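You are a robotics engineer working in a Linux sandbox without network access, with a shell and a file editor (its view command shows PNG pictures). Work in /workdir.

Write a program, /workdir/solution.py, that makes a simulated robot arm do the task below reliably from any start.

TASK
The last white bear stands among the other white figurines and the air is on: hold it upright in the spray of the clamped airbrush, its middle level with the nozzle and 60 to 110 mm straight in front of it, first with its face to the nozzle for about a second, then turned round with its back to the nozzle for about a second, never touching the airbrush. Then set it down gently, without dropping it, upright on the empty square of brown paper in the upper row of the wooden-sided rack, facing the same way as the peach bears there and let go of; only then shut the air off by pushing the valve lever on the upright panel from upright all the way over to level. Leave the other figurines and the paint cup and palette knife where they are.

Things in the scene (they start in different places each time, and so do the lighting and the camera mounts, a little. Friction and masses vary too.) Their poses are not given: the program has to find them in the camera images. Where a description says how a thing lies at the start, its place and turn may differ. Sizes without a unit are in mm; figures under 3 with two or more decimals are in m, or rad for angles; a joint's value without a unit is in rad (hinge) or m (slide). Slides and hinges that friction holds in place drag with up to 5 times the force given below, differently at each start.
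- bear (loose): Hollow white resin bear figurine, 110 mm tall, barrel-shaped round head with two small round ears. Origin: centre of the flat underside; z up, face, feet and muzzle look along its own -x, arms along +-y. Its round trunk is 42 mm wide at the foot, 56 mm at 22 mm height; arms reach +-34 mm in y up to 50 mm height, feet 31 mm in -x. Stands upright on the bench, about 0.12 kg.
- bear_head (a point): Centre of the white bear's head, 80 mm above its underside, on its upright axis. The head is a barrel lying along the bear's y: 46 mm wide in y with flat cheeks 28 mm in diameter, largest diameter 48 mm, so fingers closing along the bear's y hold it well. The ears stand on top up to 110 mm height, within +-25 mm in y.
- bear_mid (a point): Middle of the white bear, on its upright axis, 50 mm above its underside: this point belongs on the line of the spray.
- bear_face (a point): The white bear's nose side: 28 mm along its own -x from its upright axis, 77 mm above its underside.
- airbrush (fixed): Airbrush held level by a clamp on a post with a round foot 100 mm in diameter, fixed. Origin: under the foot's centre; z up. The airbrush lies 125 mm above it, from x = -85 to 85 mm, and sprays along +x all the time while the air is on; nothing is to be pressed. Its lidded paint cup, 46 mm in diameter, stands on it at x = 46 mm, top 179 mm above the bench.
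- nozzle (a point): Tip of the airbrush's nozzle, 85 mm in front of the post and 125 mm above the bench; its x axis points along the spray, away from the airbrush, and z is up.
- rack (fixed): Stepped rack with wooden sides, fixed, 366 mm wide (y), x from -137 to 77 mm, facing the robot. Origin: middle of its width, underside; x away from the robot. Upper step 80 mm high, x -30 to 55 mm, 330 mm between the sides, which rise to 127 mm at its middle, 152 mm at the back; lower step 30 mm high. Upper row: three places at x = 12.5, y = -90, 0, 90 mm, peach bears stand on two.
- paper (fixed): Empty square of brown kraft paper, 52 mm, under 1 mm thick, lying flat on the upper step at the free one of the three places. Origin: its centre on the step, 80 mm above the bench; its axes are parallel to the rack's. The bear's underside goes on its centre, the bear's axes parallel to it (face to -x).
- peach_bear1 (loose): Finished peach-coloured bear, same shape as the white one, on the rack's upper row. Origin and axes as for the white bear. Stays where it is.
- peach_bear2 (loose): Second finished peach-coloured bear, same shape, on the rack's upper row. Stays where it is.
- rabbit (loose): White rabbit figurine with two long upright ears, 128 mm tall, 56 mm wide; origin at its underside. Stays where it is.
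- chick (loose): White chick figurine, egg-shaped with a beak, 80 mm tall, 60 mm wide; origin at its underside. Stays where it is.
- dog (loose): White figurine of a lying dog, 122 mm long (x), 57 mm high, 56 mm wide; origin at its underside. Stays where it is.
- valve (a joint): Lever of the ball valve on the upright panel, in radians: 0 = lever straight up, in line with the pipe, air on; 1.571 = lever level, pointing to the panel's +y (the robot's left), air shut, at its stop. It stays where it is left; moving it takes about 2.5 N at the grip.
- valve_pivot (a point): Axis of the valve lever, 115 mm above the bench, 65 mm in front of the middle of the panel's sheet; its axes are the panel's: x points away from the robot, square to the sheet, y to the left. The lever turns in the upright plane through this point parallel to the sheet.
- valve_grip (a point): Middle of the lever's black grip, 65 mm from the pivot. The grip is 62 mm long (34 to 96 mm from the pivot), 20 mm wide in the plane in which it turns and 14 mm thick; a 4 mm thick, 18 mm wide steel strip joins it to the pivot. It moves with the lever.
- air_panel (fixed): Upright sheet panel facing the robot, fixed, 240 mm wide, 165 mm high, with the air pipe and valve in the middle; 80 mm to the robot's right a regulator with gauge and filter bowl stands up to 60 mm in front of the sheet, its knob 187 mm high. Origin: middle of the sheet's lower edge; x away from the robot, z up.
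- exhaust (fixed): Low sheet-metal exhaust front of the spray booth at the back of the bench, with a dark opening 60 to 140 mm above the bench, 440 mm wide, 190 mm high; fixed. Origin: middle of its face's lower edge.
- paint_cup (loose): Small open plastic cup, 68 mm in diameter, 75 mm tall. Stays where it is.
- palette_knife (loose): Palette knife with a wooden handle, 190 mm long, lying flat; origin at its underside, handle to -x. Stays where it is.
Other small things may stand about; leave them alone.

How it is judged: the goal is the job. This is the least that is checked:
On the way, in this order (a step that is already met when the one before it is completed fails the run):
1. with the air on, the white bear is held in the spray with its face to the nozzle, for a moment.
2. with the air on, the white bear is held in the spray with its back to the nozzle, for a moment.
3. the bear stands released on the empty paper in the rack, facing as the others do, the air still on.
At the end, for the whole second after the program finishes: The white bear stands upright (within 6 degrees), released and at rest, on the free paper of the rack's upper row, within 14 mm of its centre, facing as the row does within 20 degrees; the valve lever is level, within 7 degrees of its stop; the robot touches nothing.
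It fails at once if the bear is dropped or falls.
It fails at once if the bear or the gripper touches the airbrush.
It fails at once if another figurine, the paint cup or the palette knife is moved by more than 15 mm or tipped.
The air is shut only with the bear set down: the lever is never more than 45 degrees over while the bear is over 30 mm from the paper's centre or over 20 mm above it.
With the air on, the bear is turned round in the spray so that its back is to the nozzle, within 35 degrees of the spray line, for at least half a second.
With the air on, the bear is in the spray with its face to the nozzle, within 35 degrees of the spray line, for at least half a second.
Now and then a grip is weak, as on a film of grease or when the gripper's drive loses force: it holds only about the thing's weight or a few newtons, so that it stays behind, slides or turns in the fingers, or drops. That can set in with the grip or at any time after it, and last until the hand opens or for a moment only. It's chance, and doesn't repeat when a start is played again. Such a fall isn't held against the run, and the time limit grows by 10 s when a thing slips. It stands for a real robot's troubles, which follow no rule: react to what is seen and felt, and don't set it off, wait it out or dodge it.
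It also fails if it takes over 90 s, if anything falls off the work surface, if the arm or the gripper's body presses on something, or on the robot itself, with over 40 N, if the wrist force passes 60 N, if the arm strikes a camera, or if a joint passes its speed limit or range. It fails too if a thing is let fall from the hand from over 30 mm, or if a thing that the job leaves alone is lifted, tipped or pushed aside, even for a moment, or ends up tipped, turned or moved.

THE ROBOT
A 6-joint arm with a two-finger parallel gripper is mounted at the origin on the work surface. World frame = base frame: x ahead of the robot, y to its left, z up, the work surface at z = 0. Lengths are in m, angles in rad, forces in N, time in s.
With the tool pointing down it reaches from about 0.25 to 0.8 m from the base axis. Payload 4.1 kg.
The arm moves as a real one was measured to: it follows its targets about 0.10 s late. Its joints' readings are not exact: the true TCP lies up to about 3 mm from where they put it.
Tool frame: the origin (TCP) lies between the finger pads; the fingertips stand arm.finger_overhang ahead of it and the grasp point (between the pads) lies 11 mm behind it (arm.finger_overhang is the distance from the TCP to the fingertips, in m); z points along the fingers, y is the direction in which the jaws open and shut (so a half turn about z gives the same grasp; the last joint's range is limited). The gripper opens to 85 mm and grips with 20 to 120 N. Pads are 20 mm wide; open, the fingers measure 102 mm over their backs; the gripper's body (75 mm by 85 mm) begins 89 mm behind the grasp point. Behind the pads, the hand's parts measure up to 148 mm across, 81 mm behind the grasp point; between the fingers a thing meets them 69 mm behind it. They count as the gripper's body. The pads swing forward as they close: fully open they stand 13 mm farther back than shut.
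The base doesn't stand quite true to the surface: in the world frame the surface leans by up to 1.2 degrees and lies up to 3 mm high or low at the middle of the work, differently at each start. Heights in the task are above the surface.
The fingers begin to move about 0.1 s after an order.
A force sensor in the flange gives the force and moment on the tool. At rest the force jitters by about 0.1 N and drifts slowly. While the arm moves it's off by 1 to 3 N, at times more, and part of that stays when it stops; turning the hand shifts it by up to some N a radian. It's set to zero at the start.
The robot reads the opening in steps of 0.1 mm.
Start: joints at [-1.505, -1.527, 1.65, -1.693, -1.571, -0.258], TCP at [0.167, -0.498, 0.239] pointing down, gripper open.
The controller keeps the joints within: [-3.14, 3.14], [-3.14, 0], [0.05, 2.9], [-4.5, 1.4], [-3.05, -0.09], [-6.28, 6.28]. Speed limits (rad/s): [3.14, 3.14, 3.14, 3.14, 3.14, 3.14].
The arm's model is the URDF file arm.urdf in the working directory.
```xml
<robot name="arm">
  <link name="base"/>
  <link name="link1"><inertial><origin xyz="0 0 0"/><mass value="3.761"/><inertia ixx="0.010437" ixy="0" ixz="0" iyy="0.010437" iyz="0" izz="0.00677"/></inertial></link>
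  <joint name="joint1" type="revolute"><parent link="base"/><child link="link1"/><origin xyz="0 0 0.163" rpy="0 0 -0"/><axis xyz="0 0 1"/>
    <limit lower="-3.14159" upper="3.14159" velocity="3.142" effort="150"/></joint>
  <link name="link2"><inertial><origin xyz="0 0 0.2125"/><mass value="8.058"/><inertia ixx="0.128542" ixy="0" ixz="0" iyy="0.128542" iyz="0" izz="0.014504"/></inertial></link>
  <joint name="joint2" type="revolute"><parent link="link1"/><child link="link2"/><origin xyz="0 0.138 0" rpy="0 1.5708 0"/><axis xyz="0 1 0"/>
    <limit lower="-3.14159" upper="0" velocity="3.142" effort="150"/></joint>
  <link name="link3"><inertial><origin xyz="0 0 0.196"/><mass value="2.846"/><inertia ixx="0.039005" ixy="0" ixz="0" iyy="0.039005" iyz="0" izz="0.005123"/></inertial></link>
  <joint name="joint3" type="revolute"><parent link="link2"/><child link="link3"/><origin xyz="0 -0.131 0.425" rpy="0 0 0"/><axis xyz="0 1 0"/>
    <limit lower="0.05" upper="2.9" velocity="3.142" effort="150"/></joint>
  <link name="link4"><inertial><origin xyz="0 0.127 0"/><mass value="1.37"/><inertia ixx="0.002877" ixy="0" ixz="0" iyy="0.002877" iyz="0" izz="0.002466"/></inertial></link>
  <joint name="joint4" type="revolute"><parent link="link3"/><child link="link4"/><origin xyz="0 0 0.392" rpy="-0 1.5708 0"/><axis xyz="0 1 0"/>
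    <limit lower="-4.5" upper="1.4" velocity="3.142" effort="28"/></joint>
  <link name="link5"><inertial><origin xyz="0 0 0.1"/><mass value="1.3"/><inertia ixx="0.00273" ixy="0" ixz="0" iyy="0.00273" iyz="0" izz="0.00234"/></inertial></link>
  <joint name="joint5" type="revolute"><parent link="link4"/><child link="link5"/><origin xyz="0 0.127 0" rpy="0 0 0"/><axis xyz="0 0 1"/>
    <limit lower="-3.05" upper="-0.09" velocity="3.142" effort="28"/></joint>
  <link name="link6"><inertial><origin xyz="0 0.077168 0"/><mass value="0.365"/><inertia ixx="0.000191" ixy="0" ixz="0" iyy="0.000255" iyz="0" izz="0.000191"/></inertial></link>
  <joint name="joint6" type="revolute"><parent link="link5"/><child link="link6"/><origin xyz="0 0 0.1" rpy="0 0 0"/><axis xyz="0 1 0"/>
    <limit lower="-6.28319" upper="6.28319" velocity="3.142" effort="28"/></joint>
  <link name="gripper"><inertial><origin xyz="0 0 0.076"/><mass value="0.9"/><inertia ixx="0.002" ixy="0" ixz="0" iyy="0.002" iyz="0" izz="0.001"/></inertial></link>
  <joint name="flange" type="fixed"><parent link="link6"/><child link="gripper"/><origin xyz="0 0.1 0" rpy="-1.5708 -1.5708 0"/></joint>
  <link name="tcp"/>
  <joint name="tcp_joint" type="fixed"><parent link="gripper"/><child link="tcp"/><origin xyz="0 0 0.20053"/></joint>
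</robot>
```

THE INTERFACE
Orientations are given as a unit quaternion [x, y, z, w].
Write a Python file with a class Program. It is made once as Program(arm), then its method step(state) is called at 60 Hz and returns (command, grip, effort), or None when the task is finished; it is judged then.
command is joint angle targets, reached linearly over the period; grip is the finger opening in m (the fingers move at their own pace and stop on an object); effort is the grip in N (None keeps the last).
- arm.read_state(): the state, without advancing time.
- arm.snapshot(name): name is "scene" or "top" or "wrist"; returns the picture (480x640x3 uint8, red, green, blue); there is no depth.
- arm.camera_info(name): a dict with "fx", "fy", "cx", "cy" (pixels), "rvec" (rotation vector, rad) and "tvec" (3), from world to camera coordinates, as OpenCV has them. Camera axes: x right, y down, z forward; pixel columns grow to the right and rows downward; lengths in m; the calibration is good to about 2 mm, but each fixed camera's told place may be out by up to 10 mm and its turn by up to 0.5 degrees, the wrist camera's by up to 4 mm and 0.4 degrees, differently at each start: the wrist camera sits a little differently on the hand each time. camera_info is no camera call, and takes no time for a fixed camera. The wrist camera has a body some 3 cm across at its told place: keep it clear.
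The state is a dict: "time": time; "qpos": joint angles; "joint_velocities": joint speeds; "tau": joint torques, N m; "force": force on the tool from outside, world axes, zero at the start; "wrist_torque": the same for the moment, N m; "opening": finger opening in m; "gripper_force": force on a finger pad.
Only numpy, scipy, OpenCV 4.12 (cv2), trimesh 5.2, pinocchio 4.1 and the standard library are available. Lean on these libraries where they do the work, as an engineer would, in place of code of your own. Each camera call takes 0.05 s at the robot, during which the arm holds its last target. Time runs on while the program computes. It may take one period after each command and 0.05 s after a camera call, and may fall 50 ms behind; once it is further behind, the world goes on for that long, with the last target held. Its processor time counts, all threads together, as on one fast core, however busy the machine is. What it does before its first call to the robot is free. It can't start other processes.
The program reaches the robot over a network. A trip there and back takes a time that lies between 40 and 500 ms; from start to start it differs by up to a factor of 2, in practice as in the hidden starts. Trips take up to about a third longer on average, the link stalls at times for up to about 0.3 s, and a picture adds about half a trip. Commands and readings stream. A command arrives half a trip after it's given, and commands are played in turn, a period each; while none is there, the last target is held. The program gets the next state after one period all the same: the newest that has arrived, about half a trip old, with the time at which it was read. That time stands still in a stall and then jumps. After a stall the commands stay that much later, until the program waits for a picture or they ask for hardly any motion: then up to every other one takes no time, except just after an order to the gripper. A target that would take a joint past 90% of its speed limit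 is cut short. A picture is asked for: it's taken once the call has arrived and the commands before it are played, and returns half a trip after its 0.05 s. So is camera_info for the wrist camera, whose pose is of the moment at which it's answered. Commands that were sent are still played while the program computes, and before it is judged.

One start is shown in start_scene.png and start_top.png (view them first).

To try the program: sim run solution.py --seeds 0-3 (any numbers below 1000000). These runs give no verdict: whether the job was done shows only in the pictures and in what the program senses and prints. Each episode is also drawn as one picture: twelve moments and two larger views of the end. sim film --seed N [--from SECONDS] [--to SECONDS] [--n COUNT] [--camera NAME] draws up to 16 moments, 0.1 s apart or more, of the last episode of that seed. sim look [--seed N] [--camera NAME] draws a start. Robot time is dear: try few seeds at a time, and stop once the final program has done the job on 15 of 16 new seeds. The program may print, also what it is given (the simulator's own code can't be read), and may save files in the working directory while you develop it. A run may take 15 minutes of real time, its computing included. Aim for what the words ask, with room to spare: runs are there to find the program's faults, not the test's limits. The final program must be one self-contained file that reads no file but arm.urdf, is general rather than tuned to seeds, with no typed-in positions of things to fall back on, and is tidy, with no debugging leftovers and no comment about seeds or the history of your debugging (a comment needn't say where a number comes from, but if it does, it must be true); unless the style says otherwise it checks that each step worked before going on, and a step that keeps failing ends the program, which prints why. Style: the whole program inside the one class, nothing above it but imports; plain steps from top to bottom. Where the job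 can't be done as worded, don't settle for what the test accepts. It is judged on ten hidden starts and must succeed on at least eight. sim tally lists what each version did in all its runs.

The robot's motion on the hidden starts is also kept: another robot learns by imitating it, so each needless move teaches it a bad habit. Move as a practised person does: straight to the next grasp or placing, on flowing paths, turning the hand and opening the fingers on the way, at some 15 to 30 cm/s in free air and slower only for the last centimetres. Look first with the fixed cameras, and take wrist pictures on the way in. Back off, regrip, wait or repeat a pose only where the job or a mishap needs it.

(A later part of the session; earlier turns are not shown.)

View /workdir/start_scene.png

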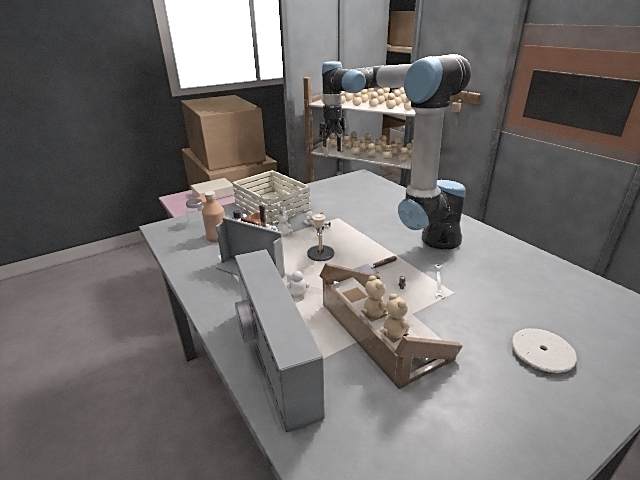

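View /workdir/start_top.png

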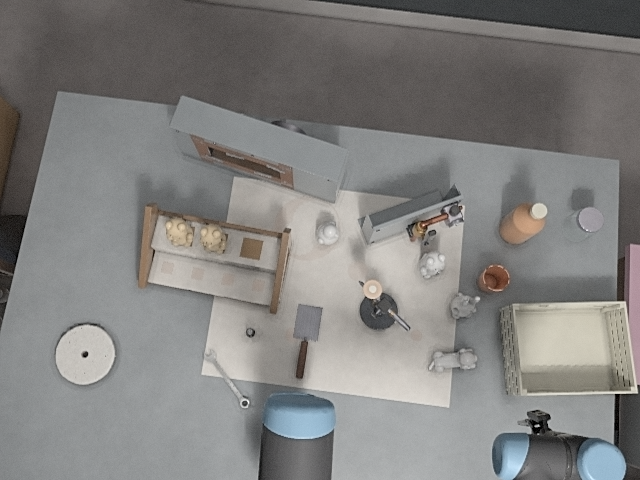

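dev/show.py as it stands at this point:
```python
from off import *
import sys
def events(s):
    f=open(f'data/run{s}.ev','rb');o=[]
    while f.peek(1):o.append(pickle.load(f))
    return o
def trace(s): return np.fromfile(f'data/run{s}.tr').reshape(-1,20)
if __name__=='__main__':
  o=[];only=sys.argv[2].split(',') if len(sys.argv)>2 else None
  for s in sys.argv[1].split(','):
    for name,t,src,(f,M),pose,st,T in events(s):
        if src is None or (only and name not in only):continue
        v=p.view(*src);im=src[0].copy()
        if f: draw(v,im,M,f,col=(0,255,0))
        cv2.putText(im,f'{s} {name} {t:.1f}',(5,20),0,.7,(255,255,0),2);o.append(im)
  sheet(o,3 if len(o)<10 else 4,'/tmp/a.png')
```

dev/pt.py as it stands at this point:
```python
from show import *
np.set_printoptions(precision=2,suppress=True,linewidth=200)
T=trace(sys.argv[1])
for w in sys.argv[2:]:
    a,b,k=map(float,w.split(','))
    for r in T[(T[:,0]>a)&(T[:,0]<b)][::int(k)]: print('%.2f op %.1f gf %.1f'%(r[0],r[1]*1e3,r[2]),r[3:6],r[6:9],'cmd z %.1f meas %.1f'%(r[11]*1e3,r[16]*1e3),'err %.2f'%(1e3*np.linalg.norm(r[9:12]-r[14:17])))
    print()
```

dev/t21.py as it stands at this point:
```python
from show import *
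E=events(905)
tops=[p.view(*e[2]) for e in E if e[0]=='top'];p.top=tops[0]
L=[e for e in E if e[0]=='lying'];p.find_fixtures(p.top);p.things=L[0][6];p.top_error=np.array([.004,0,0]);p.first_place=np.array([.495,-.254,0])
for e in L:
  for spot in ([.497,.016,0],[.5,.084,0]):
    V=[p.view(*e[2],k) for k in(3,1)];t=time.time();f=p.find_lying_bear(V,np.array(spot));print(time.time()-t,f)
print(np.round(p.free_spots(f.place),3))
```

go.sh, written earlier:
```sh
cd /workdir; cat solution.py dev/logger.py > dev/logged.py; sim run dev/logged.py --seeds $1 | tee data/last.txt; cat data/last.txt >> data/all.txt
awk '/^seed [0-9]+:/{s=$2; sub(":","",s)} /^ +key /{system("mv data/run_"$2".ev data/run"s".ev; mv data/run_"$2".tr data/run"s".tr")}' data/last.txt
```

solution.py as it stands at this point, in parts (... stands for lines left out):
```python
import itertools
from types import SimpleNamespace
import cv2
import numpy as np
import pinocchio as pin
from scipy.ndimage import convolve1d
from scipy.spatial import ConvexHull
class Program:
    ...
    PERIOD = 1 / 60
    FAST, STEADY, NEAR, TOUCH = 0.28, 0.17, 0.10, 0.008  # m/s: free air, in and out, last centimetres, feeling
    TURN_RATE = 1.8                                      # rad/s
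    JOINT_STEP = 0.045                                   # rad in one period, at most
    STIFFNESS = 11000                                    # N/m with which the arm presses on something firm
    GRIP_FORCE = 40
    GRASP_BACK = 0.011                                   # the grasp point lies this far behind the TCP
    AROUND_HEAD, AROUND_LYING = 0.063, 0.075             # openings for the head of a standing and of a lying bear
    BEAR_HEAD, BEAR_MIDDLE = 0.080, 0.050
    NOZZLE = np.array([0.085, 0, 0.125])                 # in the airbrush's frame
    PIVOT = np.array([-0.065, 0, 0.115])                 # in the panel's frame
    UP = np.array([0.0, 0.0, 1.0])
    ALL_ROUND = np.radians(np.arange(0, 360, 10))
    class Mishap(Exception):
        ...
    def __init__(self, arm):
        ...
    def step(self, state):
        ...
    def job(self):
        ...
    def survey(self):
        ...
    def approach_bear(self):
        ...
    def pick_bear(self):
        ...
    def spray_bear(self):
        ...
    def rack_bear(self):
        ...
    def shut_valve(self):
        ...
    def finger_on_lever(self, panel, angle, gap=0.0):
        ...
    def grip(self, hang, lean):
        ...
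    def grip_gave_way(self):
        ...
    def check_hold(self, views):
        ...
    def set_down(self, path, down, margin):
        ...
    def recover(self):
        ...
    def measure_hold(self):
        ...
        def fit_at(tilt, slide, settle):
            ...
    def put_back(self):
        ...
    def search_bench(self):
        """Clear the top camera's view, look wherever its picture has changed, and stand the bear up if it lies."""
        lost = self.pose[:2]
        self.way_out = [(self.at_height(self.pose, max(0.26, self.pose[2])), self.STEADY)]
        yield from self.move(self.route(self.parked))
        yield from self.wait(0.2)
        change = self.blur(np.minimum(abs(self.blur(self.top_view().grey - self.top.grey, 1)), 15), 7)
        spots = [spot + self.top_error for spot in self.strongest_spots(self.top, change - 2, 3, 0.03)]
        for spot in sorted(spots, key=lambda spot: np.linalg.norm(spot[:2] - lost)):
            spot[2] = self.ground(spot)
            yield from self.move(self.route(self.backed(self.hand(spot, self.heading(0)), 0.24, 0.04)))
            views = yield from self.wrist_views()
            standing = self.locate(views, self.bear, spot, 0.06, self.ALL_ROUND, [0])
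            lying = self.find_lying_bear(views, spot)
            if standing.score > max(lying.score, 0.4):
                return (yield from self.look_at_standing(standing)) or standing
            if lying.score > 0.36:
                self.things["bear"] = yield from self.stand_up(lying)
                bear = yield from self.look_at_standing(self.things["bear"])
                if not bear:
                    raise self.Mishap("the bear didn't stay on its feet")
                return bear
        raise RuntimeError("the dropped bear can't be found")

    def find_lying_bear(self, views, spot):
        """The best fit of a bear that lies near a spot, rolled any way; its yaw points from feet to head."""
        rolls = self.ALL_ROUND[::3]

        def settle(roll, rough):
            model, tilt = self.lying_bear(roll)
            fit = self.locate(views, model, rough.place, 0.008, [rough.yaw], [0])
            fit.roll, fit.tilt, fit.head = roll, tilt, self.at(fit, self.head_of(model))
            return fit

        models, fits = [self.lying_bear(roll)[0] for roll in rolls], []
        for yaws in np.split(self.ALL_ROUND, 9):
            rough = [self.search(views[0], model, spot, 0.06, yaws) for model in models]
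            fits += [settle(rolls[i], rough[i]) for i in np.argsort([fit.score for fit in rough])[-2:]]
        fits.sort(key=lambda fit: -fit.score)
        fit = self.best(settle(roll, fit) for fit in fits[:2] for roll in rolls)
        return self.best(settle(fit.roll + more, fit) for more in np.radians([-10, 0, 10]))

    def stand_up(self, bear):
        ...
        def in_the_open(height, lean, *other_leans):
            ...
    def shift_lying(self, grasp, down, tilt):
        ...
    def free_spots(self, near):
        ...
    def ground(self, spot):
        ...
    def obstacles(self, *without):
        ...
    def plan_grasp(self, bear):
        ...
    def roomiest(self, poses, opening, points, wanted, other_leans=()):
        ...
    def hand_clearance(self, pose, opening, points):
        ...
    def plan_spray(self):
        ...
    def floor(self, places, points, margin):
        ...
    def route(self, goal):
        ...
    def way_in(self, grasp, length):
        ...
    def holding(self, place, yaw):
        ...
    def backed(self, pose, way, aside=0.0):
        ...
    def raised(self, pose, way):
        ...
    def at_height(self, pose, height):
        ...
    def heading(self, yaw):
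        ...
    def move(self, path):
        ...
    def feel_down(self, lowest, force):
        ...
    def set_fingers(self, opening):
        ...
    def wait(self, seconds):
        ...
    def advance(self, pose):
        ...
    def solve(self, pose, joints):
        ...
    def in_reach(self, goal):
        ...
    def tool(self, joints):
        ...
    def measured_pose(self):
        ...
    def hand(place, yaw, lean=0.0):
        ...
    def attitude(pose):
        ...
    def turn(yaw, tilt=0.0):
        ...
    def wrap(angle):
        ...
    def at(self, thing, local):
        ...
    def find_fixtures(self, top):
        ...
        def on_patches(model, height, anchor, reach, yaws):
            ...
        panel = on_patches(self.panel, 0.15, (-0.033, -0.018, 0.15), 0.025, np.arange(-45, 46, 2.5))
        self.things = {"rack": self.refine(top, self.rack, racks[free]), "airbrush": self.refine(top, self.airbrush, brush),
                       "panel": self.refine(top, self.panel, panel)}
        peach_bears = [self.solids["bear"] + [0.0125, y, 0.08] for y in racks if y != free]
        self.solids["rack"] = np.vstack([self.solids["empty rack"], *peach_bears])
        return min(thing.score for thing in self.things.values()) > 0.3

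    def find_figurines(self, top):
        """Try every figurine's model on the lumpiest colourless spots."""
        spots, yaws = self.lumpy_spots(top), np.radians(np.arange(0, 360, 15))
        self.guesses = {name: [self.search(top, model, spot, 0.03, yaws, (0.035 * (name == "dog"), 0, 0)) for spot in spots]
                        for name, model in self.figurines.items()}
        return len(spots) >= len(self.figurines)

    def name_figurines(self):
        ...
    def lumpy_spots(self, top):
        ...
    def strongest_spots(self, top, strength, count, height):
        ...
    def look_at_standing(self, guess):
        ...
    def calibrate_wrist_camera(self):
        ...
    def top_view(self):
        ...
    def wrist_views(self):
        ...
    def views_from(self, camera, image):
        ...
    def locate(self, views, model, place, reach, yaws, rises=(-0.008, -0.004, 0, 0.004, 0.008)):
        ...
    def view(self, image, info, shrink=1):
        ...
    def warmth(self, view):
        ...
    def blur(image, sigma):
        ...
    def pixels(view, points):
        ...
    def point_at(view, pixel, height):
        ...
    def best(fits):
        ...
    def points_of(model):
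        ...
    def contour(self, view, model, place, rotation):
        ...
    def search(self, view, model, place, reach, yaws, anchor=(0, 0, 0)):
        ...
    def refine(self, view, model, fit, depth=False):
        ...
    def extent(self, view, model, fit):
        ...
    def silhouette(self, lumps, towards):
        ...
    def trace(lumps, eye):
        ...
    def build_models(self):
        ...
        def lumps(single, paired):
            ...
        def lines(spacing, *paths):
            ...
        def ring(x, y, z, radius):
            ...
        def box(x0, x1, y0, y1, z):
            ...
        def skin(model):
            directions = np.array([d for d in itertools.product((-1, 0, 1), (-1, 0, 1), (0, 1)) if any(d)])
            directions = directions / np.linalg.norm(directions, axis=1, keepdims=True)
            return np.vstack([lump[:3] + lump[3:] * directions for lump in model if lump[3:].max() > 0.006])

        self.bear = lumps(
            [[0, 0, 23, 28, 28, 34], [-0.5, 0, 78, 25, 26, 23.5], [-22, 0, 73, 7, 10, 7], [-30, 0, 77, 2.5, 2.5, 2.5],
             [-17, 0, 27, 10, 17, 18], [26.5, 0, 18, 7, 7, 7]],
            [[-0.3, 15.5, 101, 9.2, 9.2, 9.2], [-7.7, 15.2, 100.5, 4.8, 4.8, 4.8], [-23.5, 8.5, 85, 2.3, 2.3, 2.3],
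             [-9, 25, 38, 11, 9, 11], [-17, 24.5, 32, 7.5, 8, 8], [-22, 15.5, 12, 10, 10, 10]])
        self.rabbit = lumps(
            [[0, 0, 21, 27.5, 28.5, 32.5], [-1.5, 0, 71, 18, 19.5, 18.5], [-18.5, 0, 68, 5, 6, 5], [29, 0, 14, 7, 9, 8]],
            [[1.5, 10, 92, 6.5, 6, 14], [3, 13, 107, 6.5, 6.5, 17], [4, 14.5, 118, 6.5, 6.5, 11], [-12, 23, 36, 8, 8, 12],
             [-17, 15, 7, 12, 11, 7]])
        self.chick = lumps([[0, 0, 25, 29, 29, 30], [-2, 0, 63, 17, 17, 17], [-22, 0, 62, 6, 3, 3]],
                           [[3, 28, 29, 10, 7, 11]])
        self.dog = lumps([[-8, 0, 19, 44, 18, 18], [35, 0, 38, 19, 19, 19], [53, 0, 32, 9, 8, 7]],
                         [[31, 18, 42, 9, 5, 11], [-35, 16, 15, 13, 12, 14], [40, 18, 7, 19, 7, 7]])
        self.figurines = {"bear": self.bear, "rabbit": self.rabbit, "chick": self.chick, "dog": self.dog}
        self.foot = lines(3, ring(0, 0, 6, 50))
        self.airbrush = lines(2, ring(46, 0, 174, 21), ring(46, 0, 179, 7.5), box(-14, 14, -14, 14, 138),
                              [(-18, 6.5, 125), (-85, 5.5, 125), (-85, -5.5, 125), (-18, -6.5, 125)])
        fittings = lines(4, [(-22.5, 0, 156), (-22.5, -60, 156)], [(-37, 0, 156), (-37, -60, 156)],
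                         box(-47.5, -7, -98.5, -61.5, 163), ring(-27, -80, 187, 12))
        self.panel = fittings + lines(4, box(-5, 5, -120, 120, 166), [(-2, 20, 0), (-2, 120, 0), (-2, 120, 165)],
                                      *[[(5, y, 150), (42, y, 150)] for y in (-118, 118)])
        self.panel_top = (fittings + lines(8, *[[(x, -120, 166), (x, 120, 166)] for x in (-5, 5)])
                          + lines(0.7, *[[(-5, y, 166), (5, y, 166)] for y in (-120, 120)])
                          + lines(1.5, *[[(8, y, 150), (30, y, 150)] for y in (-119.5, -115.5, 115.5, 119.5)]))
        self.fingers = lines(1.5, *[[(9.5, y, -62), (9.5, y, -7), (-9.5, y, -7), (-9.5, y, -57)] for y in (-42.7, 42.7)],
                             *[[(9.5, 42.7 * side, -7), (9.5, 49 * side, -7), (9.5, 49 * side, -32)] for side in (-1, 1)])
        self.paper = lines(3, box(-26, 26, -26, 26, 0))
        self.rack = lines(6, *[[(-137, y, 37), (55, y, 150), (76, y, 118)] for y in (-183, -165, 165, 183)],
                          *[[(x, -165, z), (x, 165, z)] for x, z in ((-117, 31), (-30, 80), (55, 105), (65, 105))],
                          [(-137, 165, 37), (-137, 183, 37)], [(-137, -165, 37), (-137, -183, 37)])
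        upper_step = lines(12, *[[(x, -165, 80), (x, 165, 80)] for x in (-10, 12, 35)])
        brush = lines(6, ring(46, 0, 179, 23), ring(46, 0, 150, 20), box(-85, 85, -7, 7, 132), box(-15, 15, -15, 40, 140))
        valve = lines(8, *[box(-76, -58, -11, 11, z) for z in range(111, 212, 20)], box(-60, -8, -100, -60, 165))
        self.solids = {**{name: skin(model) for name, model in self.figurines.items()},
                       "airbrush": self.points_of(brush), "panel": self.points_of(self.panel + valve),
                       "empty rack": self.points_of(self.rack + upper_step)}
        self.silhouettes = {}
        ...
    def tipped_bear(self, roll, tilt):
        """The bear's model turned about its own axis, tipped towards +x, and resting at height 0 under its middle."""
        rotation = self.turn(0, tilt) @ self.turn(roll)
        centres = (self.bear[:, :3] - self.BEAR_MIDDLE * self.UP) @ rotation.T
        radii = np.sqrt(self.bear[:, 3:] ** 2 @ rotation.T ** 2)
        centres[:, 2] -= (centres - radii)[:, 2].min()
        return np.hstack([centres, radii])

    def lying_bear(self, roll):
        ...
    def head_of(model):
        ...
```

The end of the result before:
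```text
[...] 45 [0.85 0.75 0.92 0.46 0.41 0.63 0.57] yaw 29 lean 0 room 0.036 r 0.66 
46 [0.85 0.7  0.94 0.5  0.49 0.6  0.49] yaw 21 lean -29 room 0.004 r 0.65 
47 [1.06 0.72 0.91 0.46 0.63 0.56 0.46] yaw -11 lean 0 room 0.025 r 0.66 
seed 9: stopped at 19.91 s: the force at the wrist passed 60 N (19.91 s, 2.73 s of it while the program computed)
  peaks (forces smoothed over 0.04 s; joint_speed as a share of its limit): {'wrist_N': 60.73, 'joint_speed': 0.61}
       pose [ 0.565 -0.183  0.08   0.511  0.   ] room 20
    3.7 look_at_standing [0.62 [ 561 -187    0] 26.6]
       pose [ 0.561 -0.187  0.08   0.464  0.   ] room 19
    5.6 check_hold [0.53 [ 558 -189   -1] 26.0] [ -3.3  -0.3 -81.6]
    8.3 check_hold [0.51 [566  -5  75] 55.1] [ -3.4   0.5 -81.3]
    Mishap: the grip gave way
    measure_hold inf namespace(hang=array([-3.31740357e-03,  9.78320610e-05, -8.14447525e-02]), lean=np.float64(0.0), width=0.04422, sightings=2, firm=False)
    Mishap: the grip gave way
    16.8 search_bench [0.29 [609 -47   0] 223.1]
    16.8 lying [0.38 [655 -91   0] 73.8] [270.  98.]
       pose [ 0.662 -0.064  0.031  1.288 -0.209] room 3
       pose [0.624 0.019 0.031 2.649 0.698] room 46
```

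```bash
cd /workdir/dev; python3 show.py 9 top,check_hold,search_bench,lying; python3 pt.py 9 8.2,11.5,10;python3 pt.py 9 19,20,5; cd ..; sim film --seed 9 --from 8 --to 20 --n 16 --camera top
```

View /tmp/a.png

```text
8.43 op 44.2 gf 42.5 [-3.6   2.56 -1.54] [-0.02 -0.03 -0.06] cmd z 156.6 meas 156.5 err 0.15
8.58 op 44.2 gf 42.5 [-3.48  2.63 -1.77] [-0.01 -0.04 -0.07] cmd z 156.6 meas 156.5 err 0.15
8.76 op 60.0 gf 0.0 [-3.34  2.83 -0.49] [-0.02 -0.05 -0.06] cmd z 156.6 meas 156.6 err 0.01
8.92 op 60.0 gf 0.0 [-3.31  2.61 -0.22] [-0.01 -0.04 -0.06] cmd z 156.6 meas 156.6 err 0.01
9.38 op 6.6 gf 0.0 [-3.27  2.88 -0.59] [-0.01 -0.03 -0.06] cmd z 156.6 meas 156.6 err 0.00
9.54 op 0.0 gf 0.0 [-3.15  2.73 -0.36] [-0.02 -0.04 -0.06] cmd z 156.6 meas 156.7 err 0.01
9.70 op 0.0 gf 0.0 [-3.01  2.97 -0.17] [-0.02 -0.04 -0.06] cmd z 156.6 meas 156.6 err 0.01
9.87 op 19.7 gf 0.0 [-3.04  2.49 -0.25] [-0.01 -0.05 -0.07] cmd z 156.6 meas 156.6 err 0.01
10.03 op 43.5 gf 0.0 [-3.13  2.63 -0.35] [-0.02 -0.04 -0.07] cmd z 156.6 meas 156.6 err 0.00
10.21 op 63.0 gf 0.0 [-3.3   2.64  0.03] [-0.02 -0.04 -0.06] cmd z 156.8 meas 156.6 err 0.15
10.38 op 63.0 gf 0.0 [-2.95  2.52 -0.76] [-0.02 -0.04 -0.06] cmd z 165.4 meas 156.9 err 8.46
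10.53 op 63.0 gf 0.0 [-3.35  2.74 -1.31] [-0.01 -0.04 -0.06] cmd z 190.6 meas 164.4 err 26.25
10.71 op 63.0 gf 0.0 [-3.26  2.18 -1.48] [-0.02 -0.04 -0.06] cmd z 219.0 meas 189.4 err 29.61
10.88 op 63.0 gf 0.0 [-2.49  2.38 -0.43] [-0.02 -0.05 -0.07] cmd z 246.1 meas 217.0 err 29.16
11.04 op 63.0 gf 0.0 [-2.49  3.95 -0.67] [ 0.09 -0.13 -0.05] cmd z 258.8 meas 243.3 err 29.39
11.20 op 63.0 gf 0.0 [-1.43  3.1  -0.23] [ 0.11 -0.14 -0.06] cmd z 258.9 meas 257.4 err 49.83
11.38 op 63.0 gf 0.0 [-1.87  1.6  -0.36] [-0.01 -0.03 -0.06] cmd z 258.2 meas 259.0 err 51.06

19.02 op 75.0 gf 0.0 [-4.37  2.02  0.61] [-0.33  0.08 -0.07] cmd z 170.6 meas 193.7 err 25.49
19.10 op 75.0 gf 0.0 [-3.83  1.64  0.84] [-0.39  0.02 -0.09] cmd z 157.1 meas 185.1 err 28.93
19.18 op 75.0 gf 0.0 [-4.55  0.84  1.34] [-0.4   0.04 -0.08] cmd z 143.2 meas 173.8 err 31.36
19.27 op 75.0 gf 0.0 [-3.7   2.18  0.32] [-0.36  0.06 -0.08] cmd z 129.3 meas 160.9 err 32.26
19.34 op 75.0 gf 0.0 [-3.18  2.57  0.73] [-0.35  0.08 -0.07] cmd z 115.5 meas 148.6 err 33.83
19.44 op 75.0 gf 0.0 [-4.13  2.35  0.01] [-0.35  0.08 -0.07] cmd z 101.6 meas 132.0 err 31.07
19.52 op 75.0 gf 0.0 [-3.35  1.98 -0.02] [-0.34  0.08 -0.08] cmd z 87.8 meas 119.6 err 32.50
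19.60 op 75.0 gf 0.0 [-4.57  1.8   0.25] [-0.36  0.08 -0.08] cmd z 74.1 meas 105.7 err 32.33
19.69 op 75.0 gf 6.5 [ -7.66 -10.19  12.7 ] [-3.24  0.4  -0.58] cmd z 61.5 meas 90.9 err 30.19
19.77 op 75.0 gf 14.0 [-11.19 -24.12  27.95] [-6.61  0.66 -1.22] cmd z 50.9 meas 78.9 err 29.24
19.86 op 75.0 gf 20.7 [-14.86 -36.04  40.59] [-9.65  0.82 -1.86] cmd z 42.2 meas 67.7 err 27.33

picture: /workdir/pics/part_3_9.png
```

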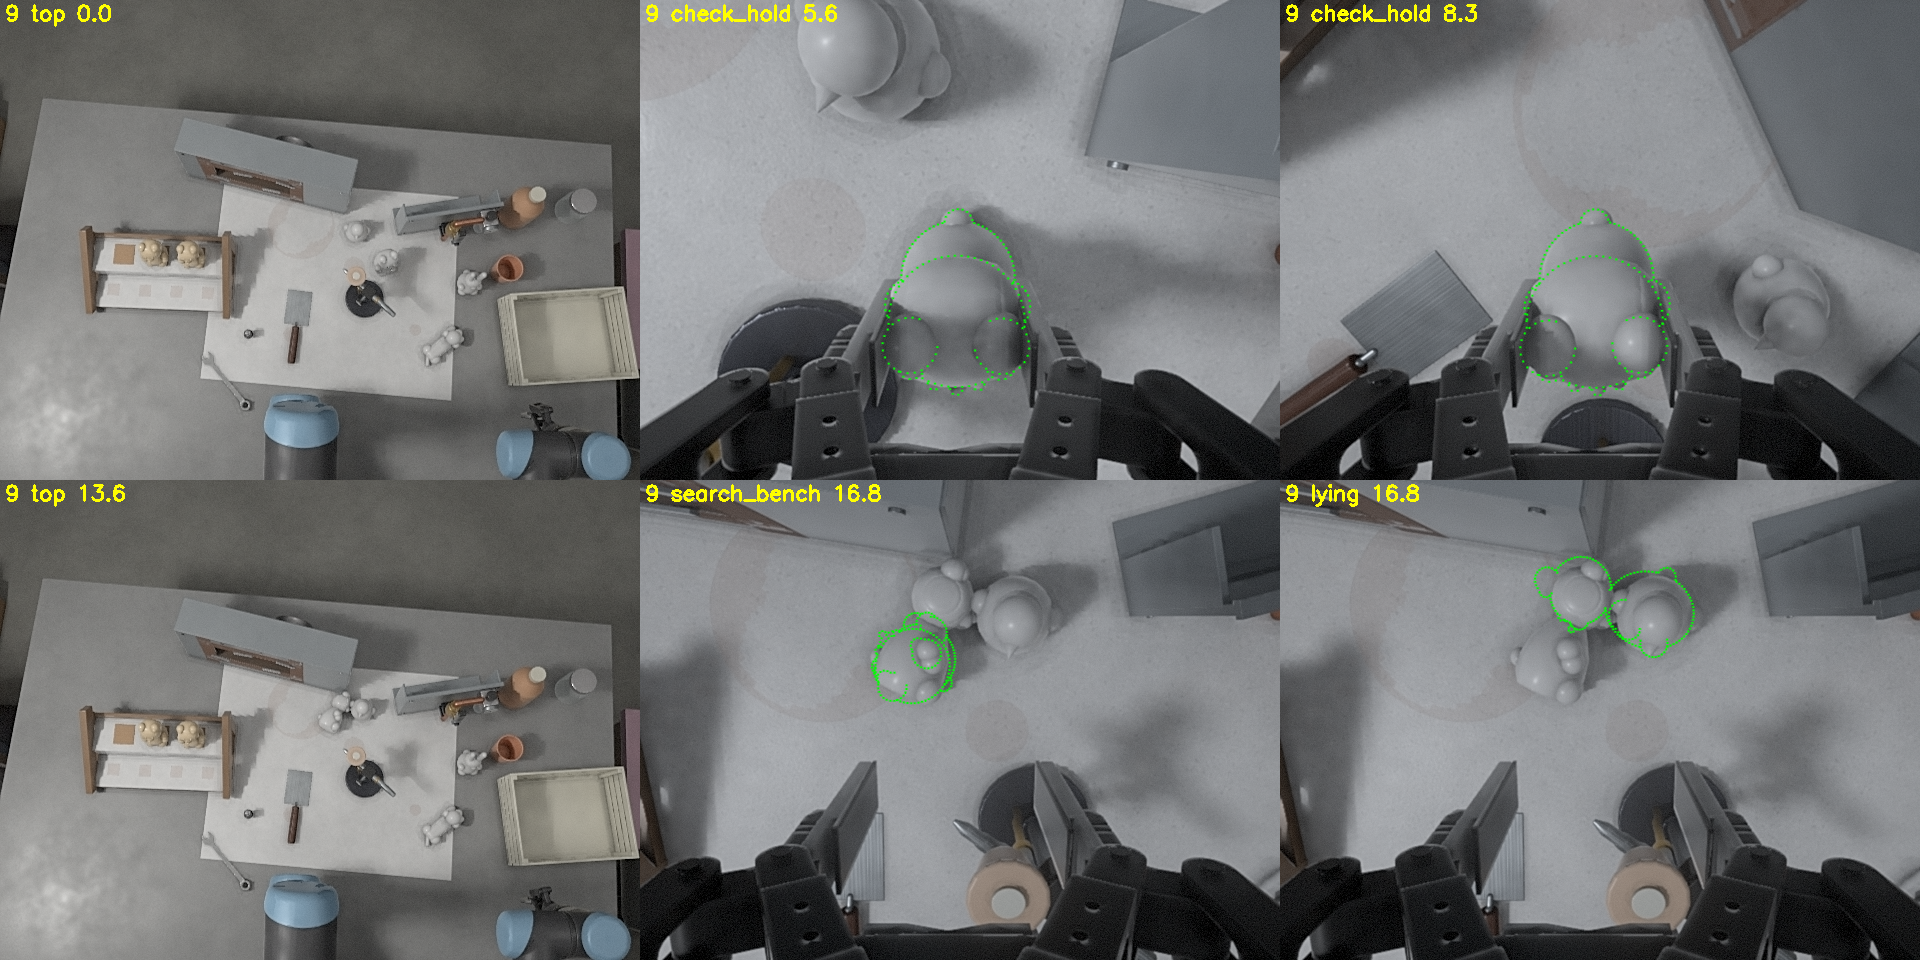

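```bash
cd /workdir/dev; cp ../data/run9.ev ../data/run909.ev; cp ../data/run5.ev ../data/run906.ev; cat > t22.py <<'E'
from show import *
E=events(909);e=[e for e in E if e[0]=='lying'][0]
V=[p.view(*e[2],k) for k in(3,1)];o=[]
tops=[p.view(*x[2]) for x in E if x[0]=='top']
change = p.blur(np.minimum(abs(p.blur(tops[1].grey - tops[0].grey, 1)), 15), 7)
print(np.round(p.strongest_spots(tops[0], change - 2, 3, 0.03),3))
c=p.point_at(V[1],np.array([285,150.]),.028);c[2]=0;print(c)
for roll in (240,260,270,280,300,90):
    M,t=p.lying_bear(np.radians(roll));f=p.locate(V,M,c,.015,np.radians([-40,-30,-20,-10]),[0]);print(roll,np.degrees(t),f)
    im=e[2][0].copy();draw(V[1],im,M,f,col=(0,255,0));o.append(cv2.resize(im[40:260,190:450],None,fx=2.4,fy=2.4))
sheet(o,3,'/tmp/a.png')
E
OMP_NUM_THREADS=1 python3 t22.py
```

View /tmp/a.png

```text
[[ 0.579 -0.238  0.   ]
 [ 0.548 -0.19   0.   ]
 [ 0.624 -0.075  0.   ]]
[ 0.6327 -0.0523  0.    ]
240 102.0 namespace(score=np.float32(0.25174725), place=array([ 0.6348, -0.0582,  0.    ]), yaw=np.float64(-0.23138461825590736))
260 100.0 namespace(score=np.float32(0.2301848), place=array([ 0.6351, -0.058 ,  0.    ]), yaw=np.float64(-0.23624560304265016))
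270 98.0 namespace(score=np.float32(0.24123316), place=array([ 0.6358, -0.0577, -0.    ]), yaw=np.float64(-0.7066801392087237))
280 96.00000000000001 namespace(score=np.float32(0.21873108), place=array([ 0.6297, -0.0549, -0.    ]), yaw=np.float64(-0.3062548200267797))
300 92.0 namespace(score=np.float32(0.29050276), place=array([ 0.6282, -0.0551,  0.    ]), yaw=np.float64(-0.5315747446916994))
90 98.0 namespace(score=np.float32(0.36011285), place=array([ 0.6321, -0.0537, -0.    ]), yaw=np.float64(-0.4791680999453247))
```

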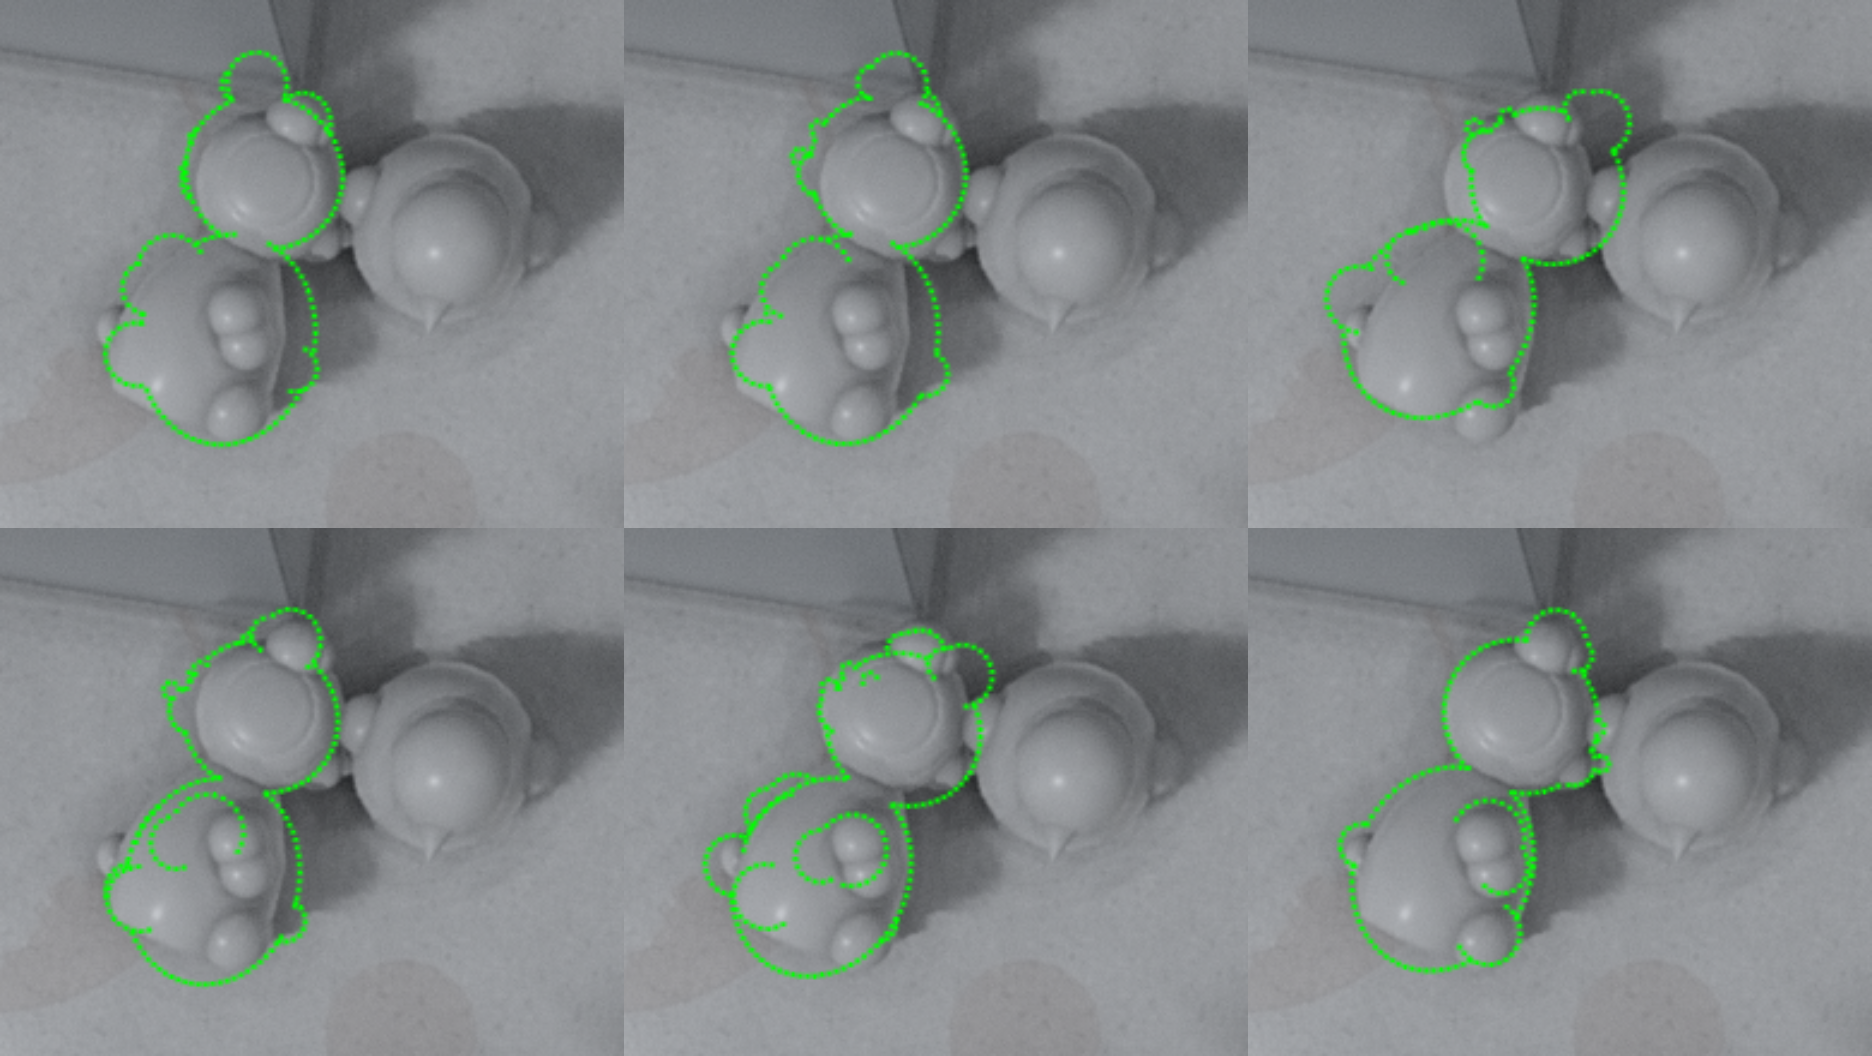

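```bash
cd /workdir; cat > /tmp/ed.py <<'E'
s=open('solution.py').read()
def rep(a,b):
    global s
    assert s.count(a)==1,a
    s=s.replace(a,b)
rep('''        rolls = self.ALL_ROUND[::3]

        def settle(roll, rough):
            model, tilt = self.lying_bear(roll)
            fit = self.locate(views, model, rough.place, 0.008, [rough.yaw], [0])
            fit.roll, fit.tilt, fit.head = roll, tilt, self.at(fit, self.head_of(model))
            return fit
''','''        rolls = self.ALL_ROUND[::3]
        others = np.array([self.things[name].place for name in self.figurines if name != "bear"])

        def settle(roll, rough, rises=(0,)):
            model, tilt = self.lying_bear(roll)
            fit = self.locate(views, model, rough.place, 0.008, [rough.yaw], rises)
            fit.roll, fit.tilt, fit.head = roll, tilt, self.at(fit, self.head_of(model))
            if np.linalg.norm(self.at(fit, model[:2, None, :3])[..., :2] - others[:, :2], axis=2).min() < 0.03:
                fit.score = 0
            return fit
''')
rep('''        return self.best(settle(fit.roll + more, fit) for more in np.radians([-10, 0, 10]))''',
'''        return self.best(settle(fit.roll + more, fit, (-0.005, 0, 0.005)) for more in np.radians([-10, 0, 10]))''')
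rep('''        centres = (self.bear[:, :3] - self.BEAR_MIDDLE * self.UP) @ rotation.T
        radii = np.sqrt(self.bear[:, 3:] ** 2 @ rotation.T ** 2)
''','''        lumps = np.vstack([[0, 0, 0.026, 0.028, 0.028, 0.029], self.bear[1:]])  # the trunk, ending at its underside
        centres = (lumps[:, :3] - self.BEAR_MIDDLE * self.UP) @ rotation.T
        radii = np.sqrt(lumps[:, 3:] ** 2 @ rotation.T ** 2)
''')
rep('''        upper_step = lines(''','''        self.exhaust = lines(12, box(0, 100, -220, 220, 190), [(0, -220, 0), (0, 220, 0)])
        upper_step = lines(''')
open('solution.py','w').write(s)
E
cp solution.py dev/v3.py; python3 /tmp/ed.py; cd dev; cat > t21.py <<'E'
from show import *
o=[]
for s,spots in((905,[[.497,.016,0],[.5,.084,0]]),(906,[[.51,.05,0]]),(909,[[.624,-.075,0]])):
 for e in [e for e in events(s) if e[0]=='lying']:
  p.things=e[6]
  for spot in spots:
    V=[p.view(*e[2],k) for k in(3,1)];t=time.time();f=p.find_lying_bear(V,np.array(spot));print(s,'%.1f %.2f'%(time.time()-t,f.score),f.place,np.degrees([f.yaw,f.roll,f.tilt]))
E
OMP_NUM_THREADS=1 python3 t21.py
cat > t23.py <<'E'
from show import *
def ex(d,w=220):
    pts=[];tan=[]
    for a,b in [((0,-w,190),(0,w,190)),((d,-w,190),(d,w,190)),((0,-w,0),(0,w,0)),((0,w,190),(d,w,190)),((0,-w,190),(d,-w,190))]:
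        a,b=np.array(a,float),np.array(b,float);n=round(np.linalg.norm(b-a)/10);pts+=list(np.linspace(a,b,n));tan+=[(b-a)/np.linalg.norm(b-a)]*n
    return [(np.array(pts)/1e3,np.array(tan))]
o=[]
for s in range(24,48):
    im,ci=load(s)['top'];v=p.view(im,ci,2);t=time.time()
    R={d:p.search(v,ex(d),np.array([.8,.1,0]),.25,np.radians(np.arange(-30,31,1.5))) for d in ((70,80,90,100,110,120) if s<28 else (90,))}
    print(s,'%.2f'%(time.time()-t),{d:round(float(f.score),2) for d,f in R.items()});d=max(R,key=lambda d:R[d].score)
    im=im.copy();draw(p.view(im,ci),im,ex(d),R[d]);o.append(im[40:300,120:480])
sheet(o,5,'/tmp/a.png')
E
OMP_NUM_THREADS=1 python3 t23.py
```

View /tmp/a.png

```text
905 1.6 0.32 [ 0.469   0.0592 -0.004 ] [162.8937 280.      96.    ]
905 1.8 0.46 [0.5    0.0707 0.0157] [73.5538 50.     94.    ]
905 1.8 0.55 [0.5014 0.0734 0.0111] [72.9013 50.     94.    ]
905 1.6 0.56 [0.5013 0.0735 0.0111] [72.7434 50.     94.    ]
906 1.5 0.52 [ 0.5148  0.0723 -0.    ] [71.2662 90.     98.    ]
909 1.7 0.40 [ 0.6301 -0.0532 -0.0018] [332.7321  80.      96.    ]
24 0.81 {70: 0.82, 80: 0.88, 90: 1.14, 100: 0.95, 110: 0.83, 120: 0.83}
25 0.76 {70: 0.78, 80: 0.86, 90: 1.09, 100: 0.84, 110: 0.77, 120: 0.76}
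26 0.62 {70: 0.72, 80: 0.92, 90: 0.97, 100: 0.82, 110: 0.65, 120: 0.65}
27 0.56 {70: 0.88, 80: 0.95, 90: 1.18, 100: 0.99, 110: 0.97, 120: 0.96}
28 0.08 {90: 1.2}
29 0.10 {90: 1.04}
30 0.10 {90: 1.38}
31 0.09 {90: 1.08}
32 0.13 {90: 0.8}
33 0.14 {90: 1.26}
34 0.09 {90: 1.14}
35 0.09 {90: 0.96}
36 0.09 {90: 1.23}
37 0.10 {90: 1.05}
38 0.13 {90: 1.29}
39 0.12 {90: 1.14}
40 0.11 {90: 1.2}
41 0.10 {90: 1.0}
42 0.11 {90: 1.07}
43 0.10 {90: 0.91}
44 0.11 {90: 1.07}
45 0.13 {90: 1.03}
46 0.35 {90: 0.91}
47 0.74 {90: 1.15}
```

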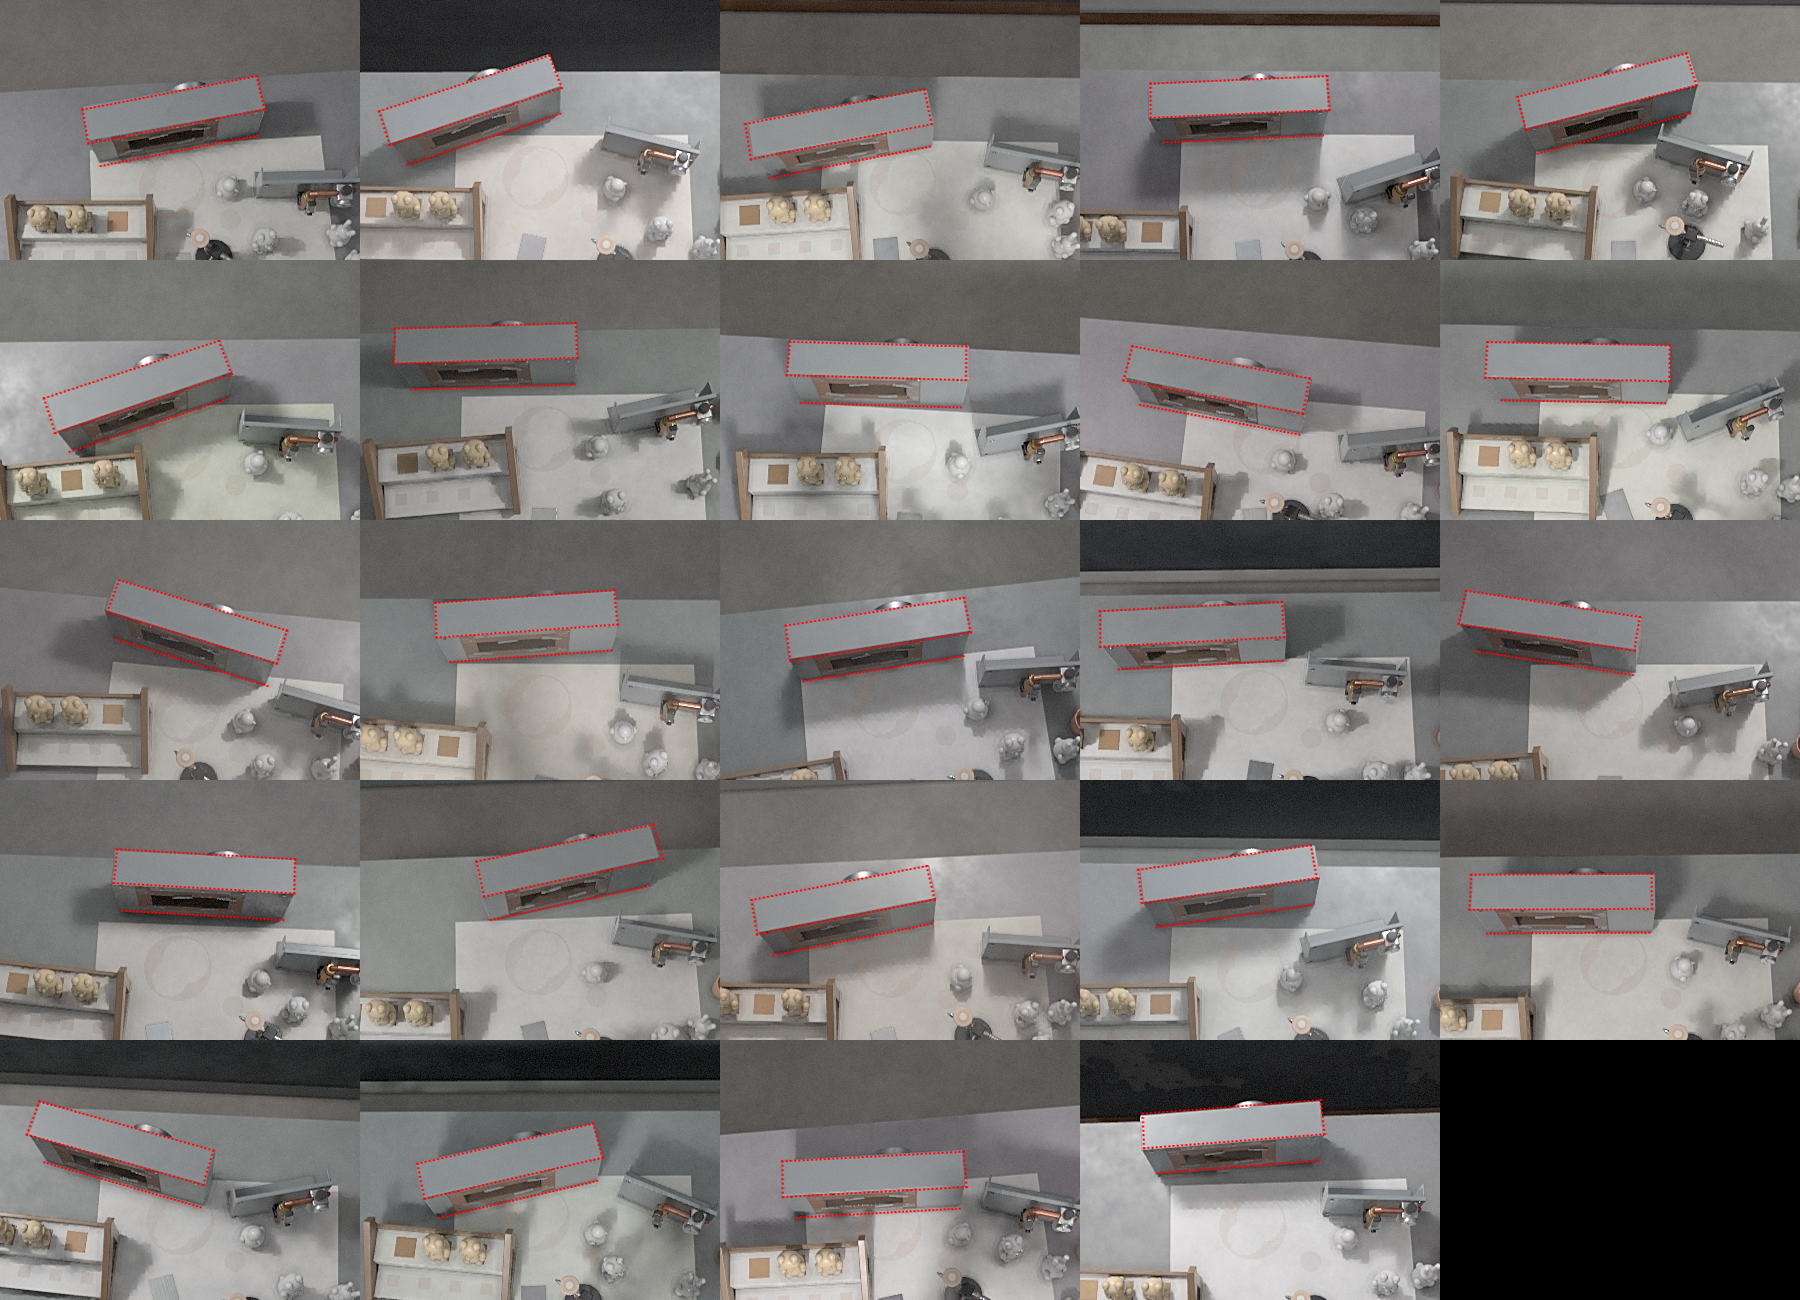

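```bash
cd /workdir; cat > /tmp/ed.py <<'E'
s=open('solution.py').read()
def rep(a,b):
    global s
    assert s.count(a)==1,a
    s=s.replace(a,b)
rep("def settle(roll, rough, rises=(0,)):","def settle(roll, rough):")
rep("[rough.yaw], rises)","[rough.yaw], [0])")
rep("fit, (-0.005, 0, 0.005))","fit)")
rep("for fit in rough])[-2:]]","for fit in rough])[-4:]]")
rep("lines(12, box(0, 100, -220, 220, 190), [(0, -220, 0), (0, 220, 0)])","lines(10, box(0, 90, -220, 220, 190), [(0, -220, 0), (0, 220, 0)])")
rep('''                       "empty rack": self.points_of(self.rack + upper_step)}''','''                       "empty rack": self.points_of(self.rack + upper_step), "exhaust": self.points_of(self.exhaust)}''')
rep('''        yield from self.wait(0.2)
        change =''','''        self.find_exhaust()
        change =''')
rep('''    def find_figurines(self, top):''','''    def find_exhaust(self):
        """Add the exhaust, behind the rack and the panel, to the obstacles: a dropped bear can roll up to it."""
        small = self.view(self.top.image, self.arm.camera_info("top"), 2)
        behind = (self.things["rack"].place + self.things["panel"].place) / 2 + [0.2, 0, 0]
        self.things["exhaust"] = self.search(small, self.exhaust, behind, 0.25, np.radians(np.arange(-30, 31, 1.5)))
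        self.things["exhaust"].place += self.top_error

    def find_figurines(self, top):''')
rep("if lying.score > 0.36:","if lying.score > 0.39:")
open('solution.py','w').write(s)
E
python3 /tmp/ed.py; cd dev; OMP_NUM_THREADS=1 python3 t21.py; cat > t24.py <<'E'
from show import *
for s in range(0,48):
    im,ci=load(s)['top'];p.top=p.view(im,ci);p.find_fixtures(p.top);A.camera_info=lambda *a:ci;p.top_error=np.zeros(3);p.find_exhaust();print('%.2f'%p.things['exhaust'].score,end=' ')
E
OMP_NUM_THREADS=1 python3 t24.py
```

```text
905 2.0 0.31 [ 0.469   0.0581 -0.    ] [162.5362 270.      98.    ]
905 2.4 0.44 [ 0.4996  0.0732 -0.    ] [72.4381 50.     94.    ]
905 2.1 0.53 [0.4996 0.0728 0.    ] [72.7323 60.     92.    ]
905 1.8 0.53 [ 0.4995  0.0729 -0.    ] [72.7505 60.     92.    ]
906 1.9 0.52 [ 0.5148  0.0723 -0.    ] [71.2662 90.     98.    ]
909 2.0 0.39 [ 0.6301 -0.0533  0.    ] [332.7236  80.      96.    ]
1.05 1.25 1.20 0.86 1.10 1.35 1.13 0.88 1.04 1.10 1.12 1.07 1.18 1.10 1.11 1.35 1.25 1.33 1.18 1.12 1.02 1.28 1.36 1.31 1.31 1.22 1.02 1.37 1.25 1.15 1.48 1.10 0.86 1.28 1.22 1.11 1.12 1.16 1.29 1.23 1.11 1.15 1.12 1.09 1.14 1.17 0.93 1.38
```

```bash
cd /workdir; sed -i 's/rough = \[self.search(views\[0\], model, spot, 0.06, yaws)/rough = [self.search(views[0], model, spot, 0.07, yaws)/; s/lying.score > 0.39/lying.score > 0.38/' solution.py; (cd dev; OMP_NUM_THREADS=1 python3 t21.py); bash dev/go.sh 40 "(2.4,0.5,0.06)"
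```

```text
905 1.9 0.44 [ 0.4996  0.0733 -0.    ] [72.392 50.    94.   ]
905 1.6 0.44 [ 0.4996  0.0732 -0.    ] [72.4381 50.     94.    ]
905 1.6 0.53 [0.4996 0.0729 0.    ] [72.7323 60.     92.    ]
905 1.7 0.53 [ 0.4995  0.0729 -0.    ] [72.7505 60.     92.    ]
906 2.5 0.52 [ 0.5148  0.0723 -0.    ] [71.2662 90.     98.    ]
909 1.8 0.39 [ 0.6301 -0.0533  0.    ] [332.7236  80.      96.    ]
seed 40: ran (54.77 s, 2.73 s of it while the program computed)
  peaks (forces smoothed over 0.04 s; joint_speed as a share of its limit): {'wrist_N': 21.25, 'joint_speed': 0.77}
       pose [ 0.415 -0.285  0.08  -0.262  0.   ] room 32
    3.0 look_at_standing [0.55 [ 431 -274    0] 345.3]
       pose [ 0.431 -0.274  0.08  -0.256  0.   ] room 32
    5.1 check_hold [0.50 [ 430 -275    5] -17.7] [ -1.2  -0.6 -75.2]
    Mishap: the grip gave way
    measure_hold inf namespace(hang=array([-0.00116946, -0.00063186, -0.07524829]), lean=np.float64(0.0), width=0.04433, sightings=1, firm=False)
    Mishap: the grip gave way
    15.2 search_bench [0.36 [562 -24   0] -1.0]
    15.2 lying [0.54 [579 -33   0] 324.3] [170.  92.]
       pose [ 0.601 -0.049  0.035 -0.623  0.175] room -1
       pose [ 0.309 -0.27   0.08   0.328 -1.431] room 55
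    19.6 feel False crept 8.1 left -0.1
    27.3 feel True crept 7.9 left 24.1
       pose [ 0.309 -0.27   0.084  3.295  0.   ] room 35
    31.4 look_at_standing [0.63 [ 322 -270    4] 190.5]
       pose [ 0.322 -0.27   0.084  3.325  0.   ] room 29
    33.3 check_hold [0.54 [ 320 -271   10] 189.4] [  1.9   0.3 -74.5]
    36.4 check_hold [0.64 [490  26  74] 50.6] [  1.8   0.3 -75.4]
    Sprayed the face.
    39.5 check_hold [0.50 [490  27  75] -125.0] [  1.5  -0.2 -75. ]
    Sprayed the back.
    42.4 rack_bear [1.60 [508 515  77] -2.8]
    42.4 check_hold [0.57 [442 513 189] -7.9] [  1.6   0.5 -76.1]
    44.4 feel True crept 3.4 left 22.6
    44.9 rack_bear [0.52 [509 516  79] -3.2]
    Racked the bear, 1 mm and 0 degrees off the paper's centre and axes.
    48.9 shut_valve [1.07 [ 663 -276    5] -11.0]
    52.7 feel True crept 6.9 left 9.1
    Pushed the lever over to its stop.
    Done.
```

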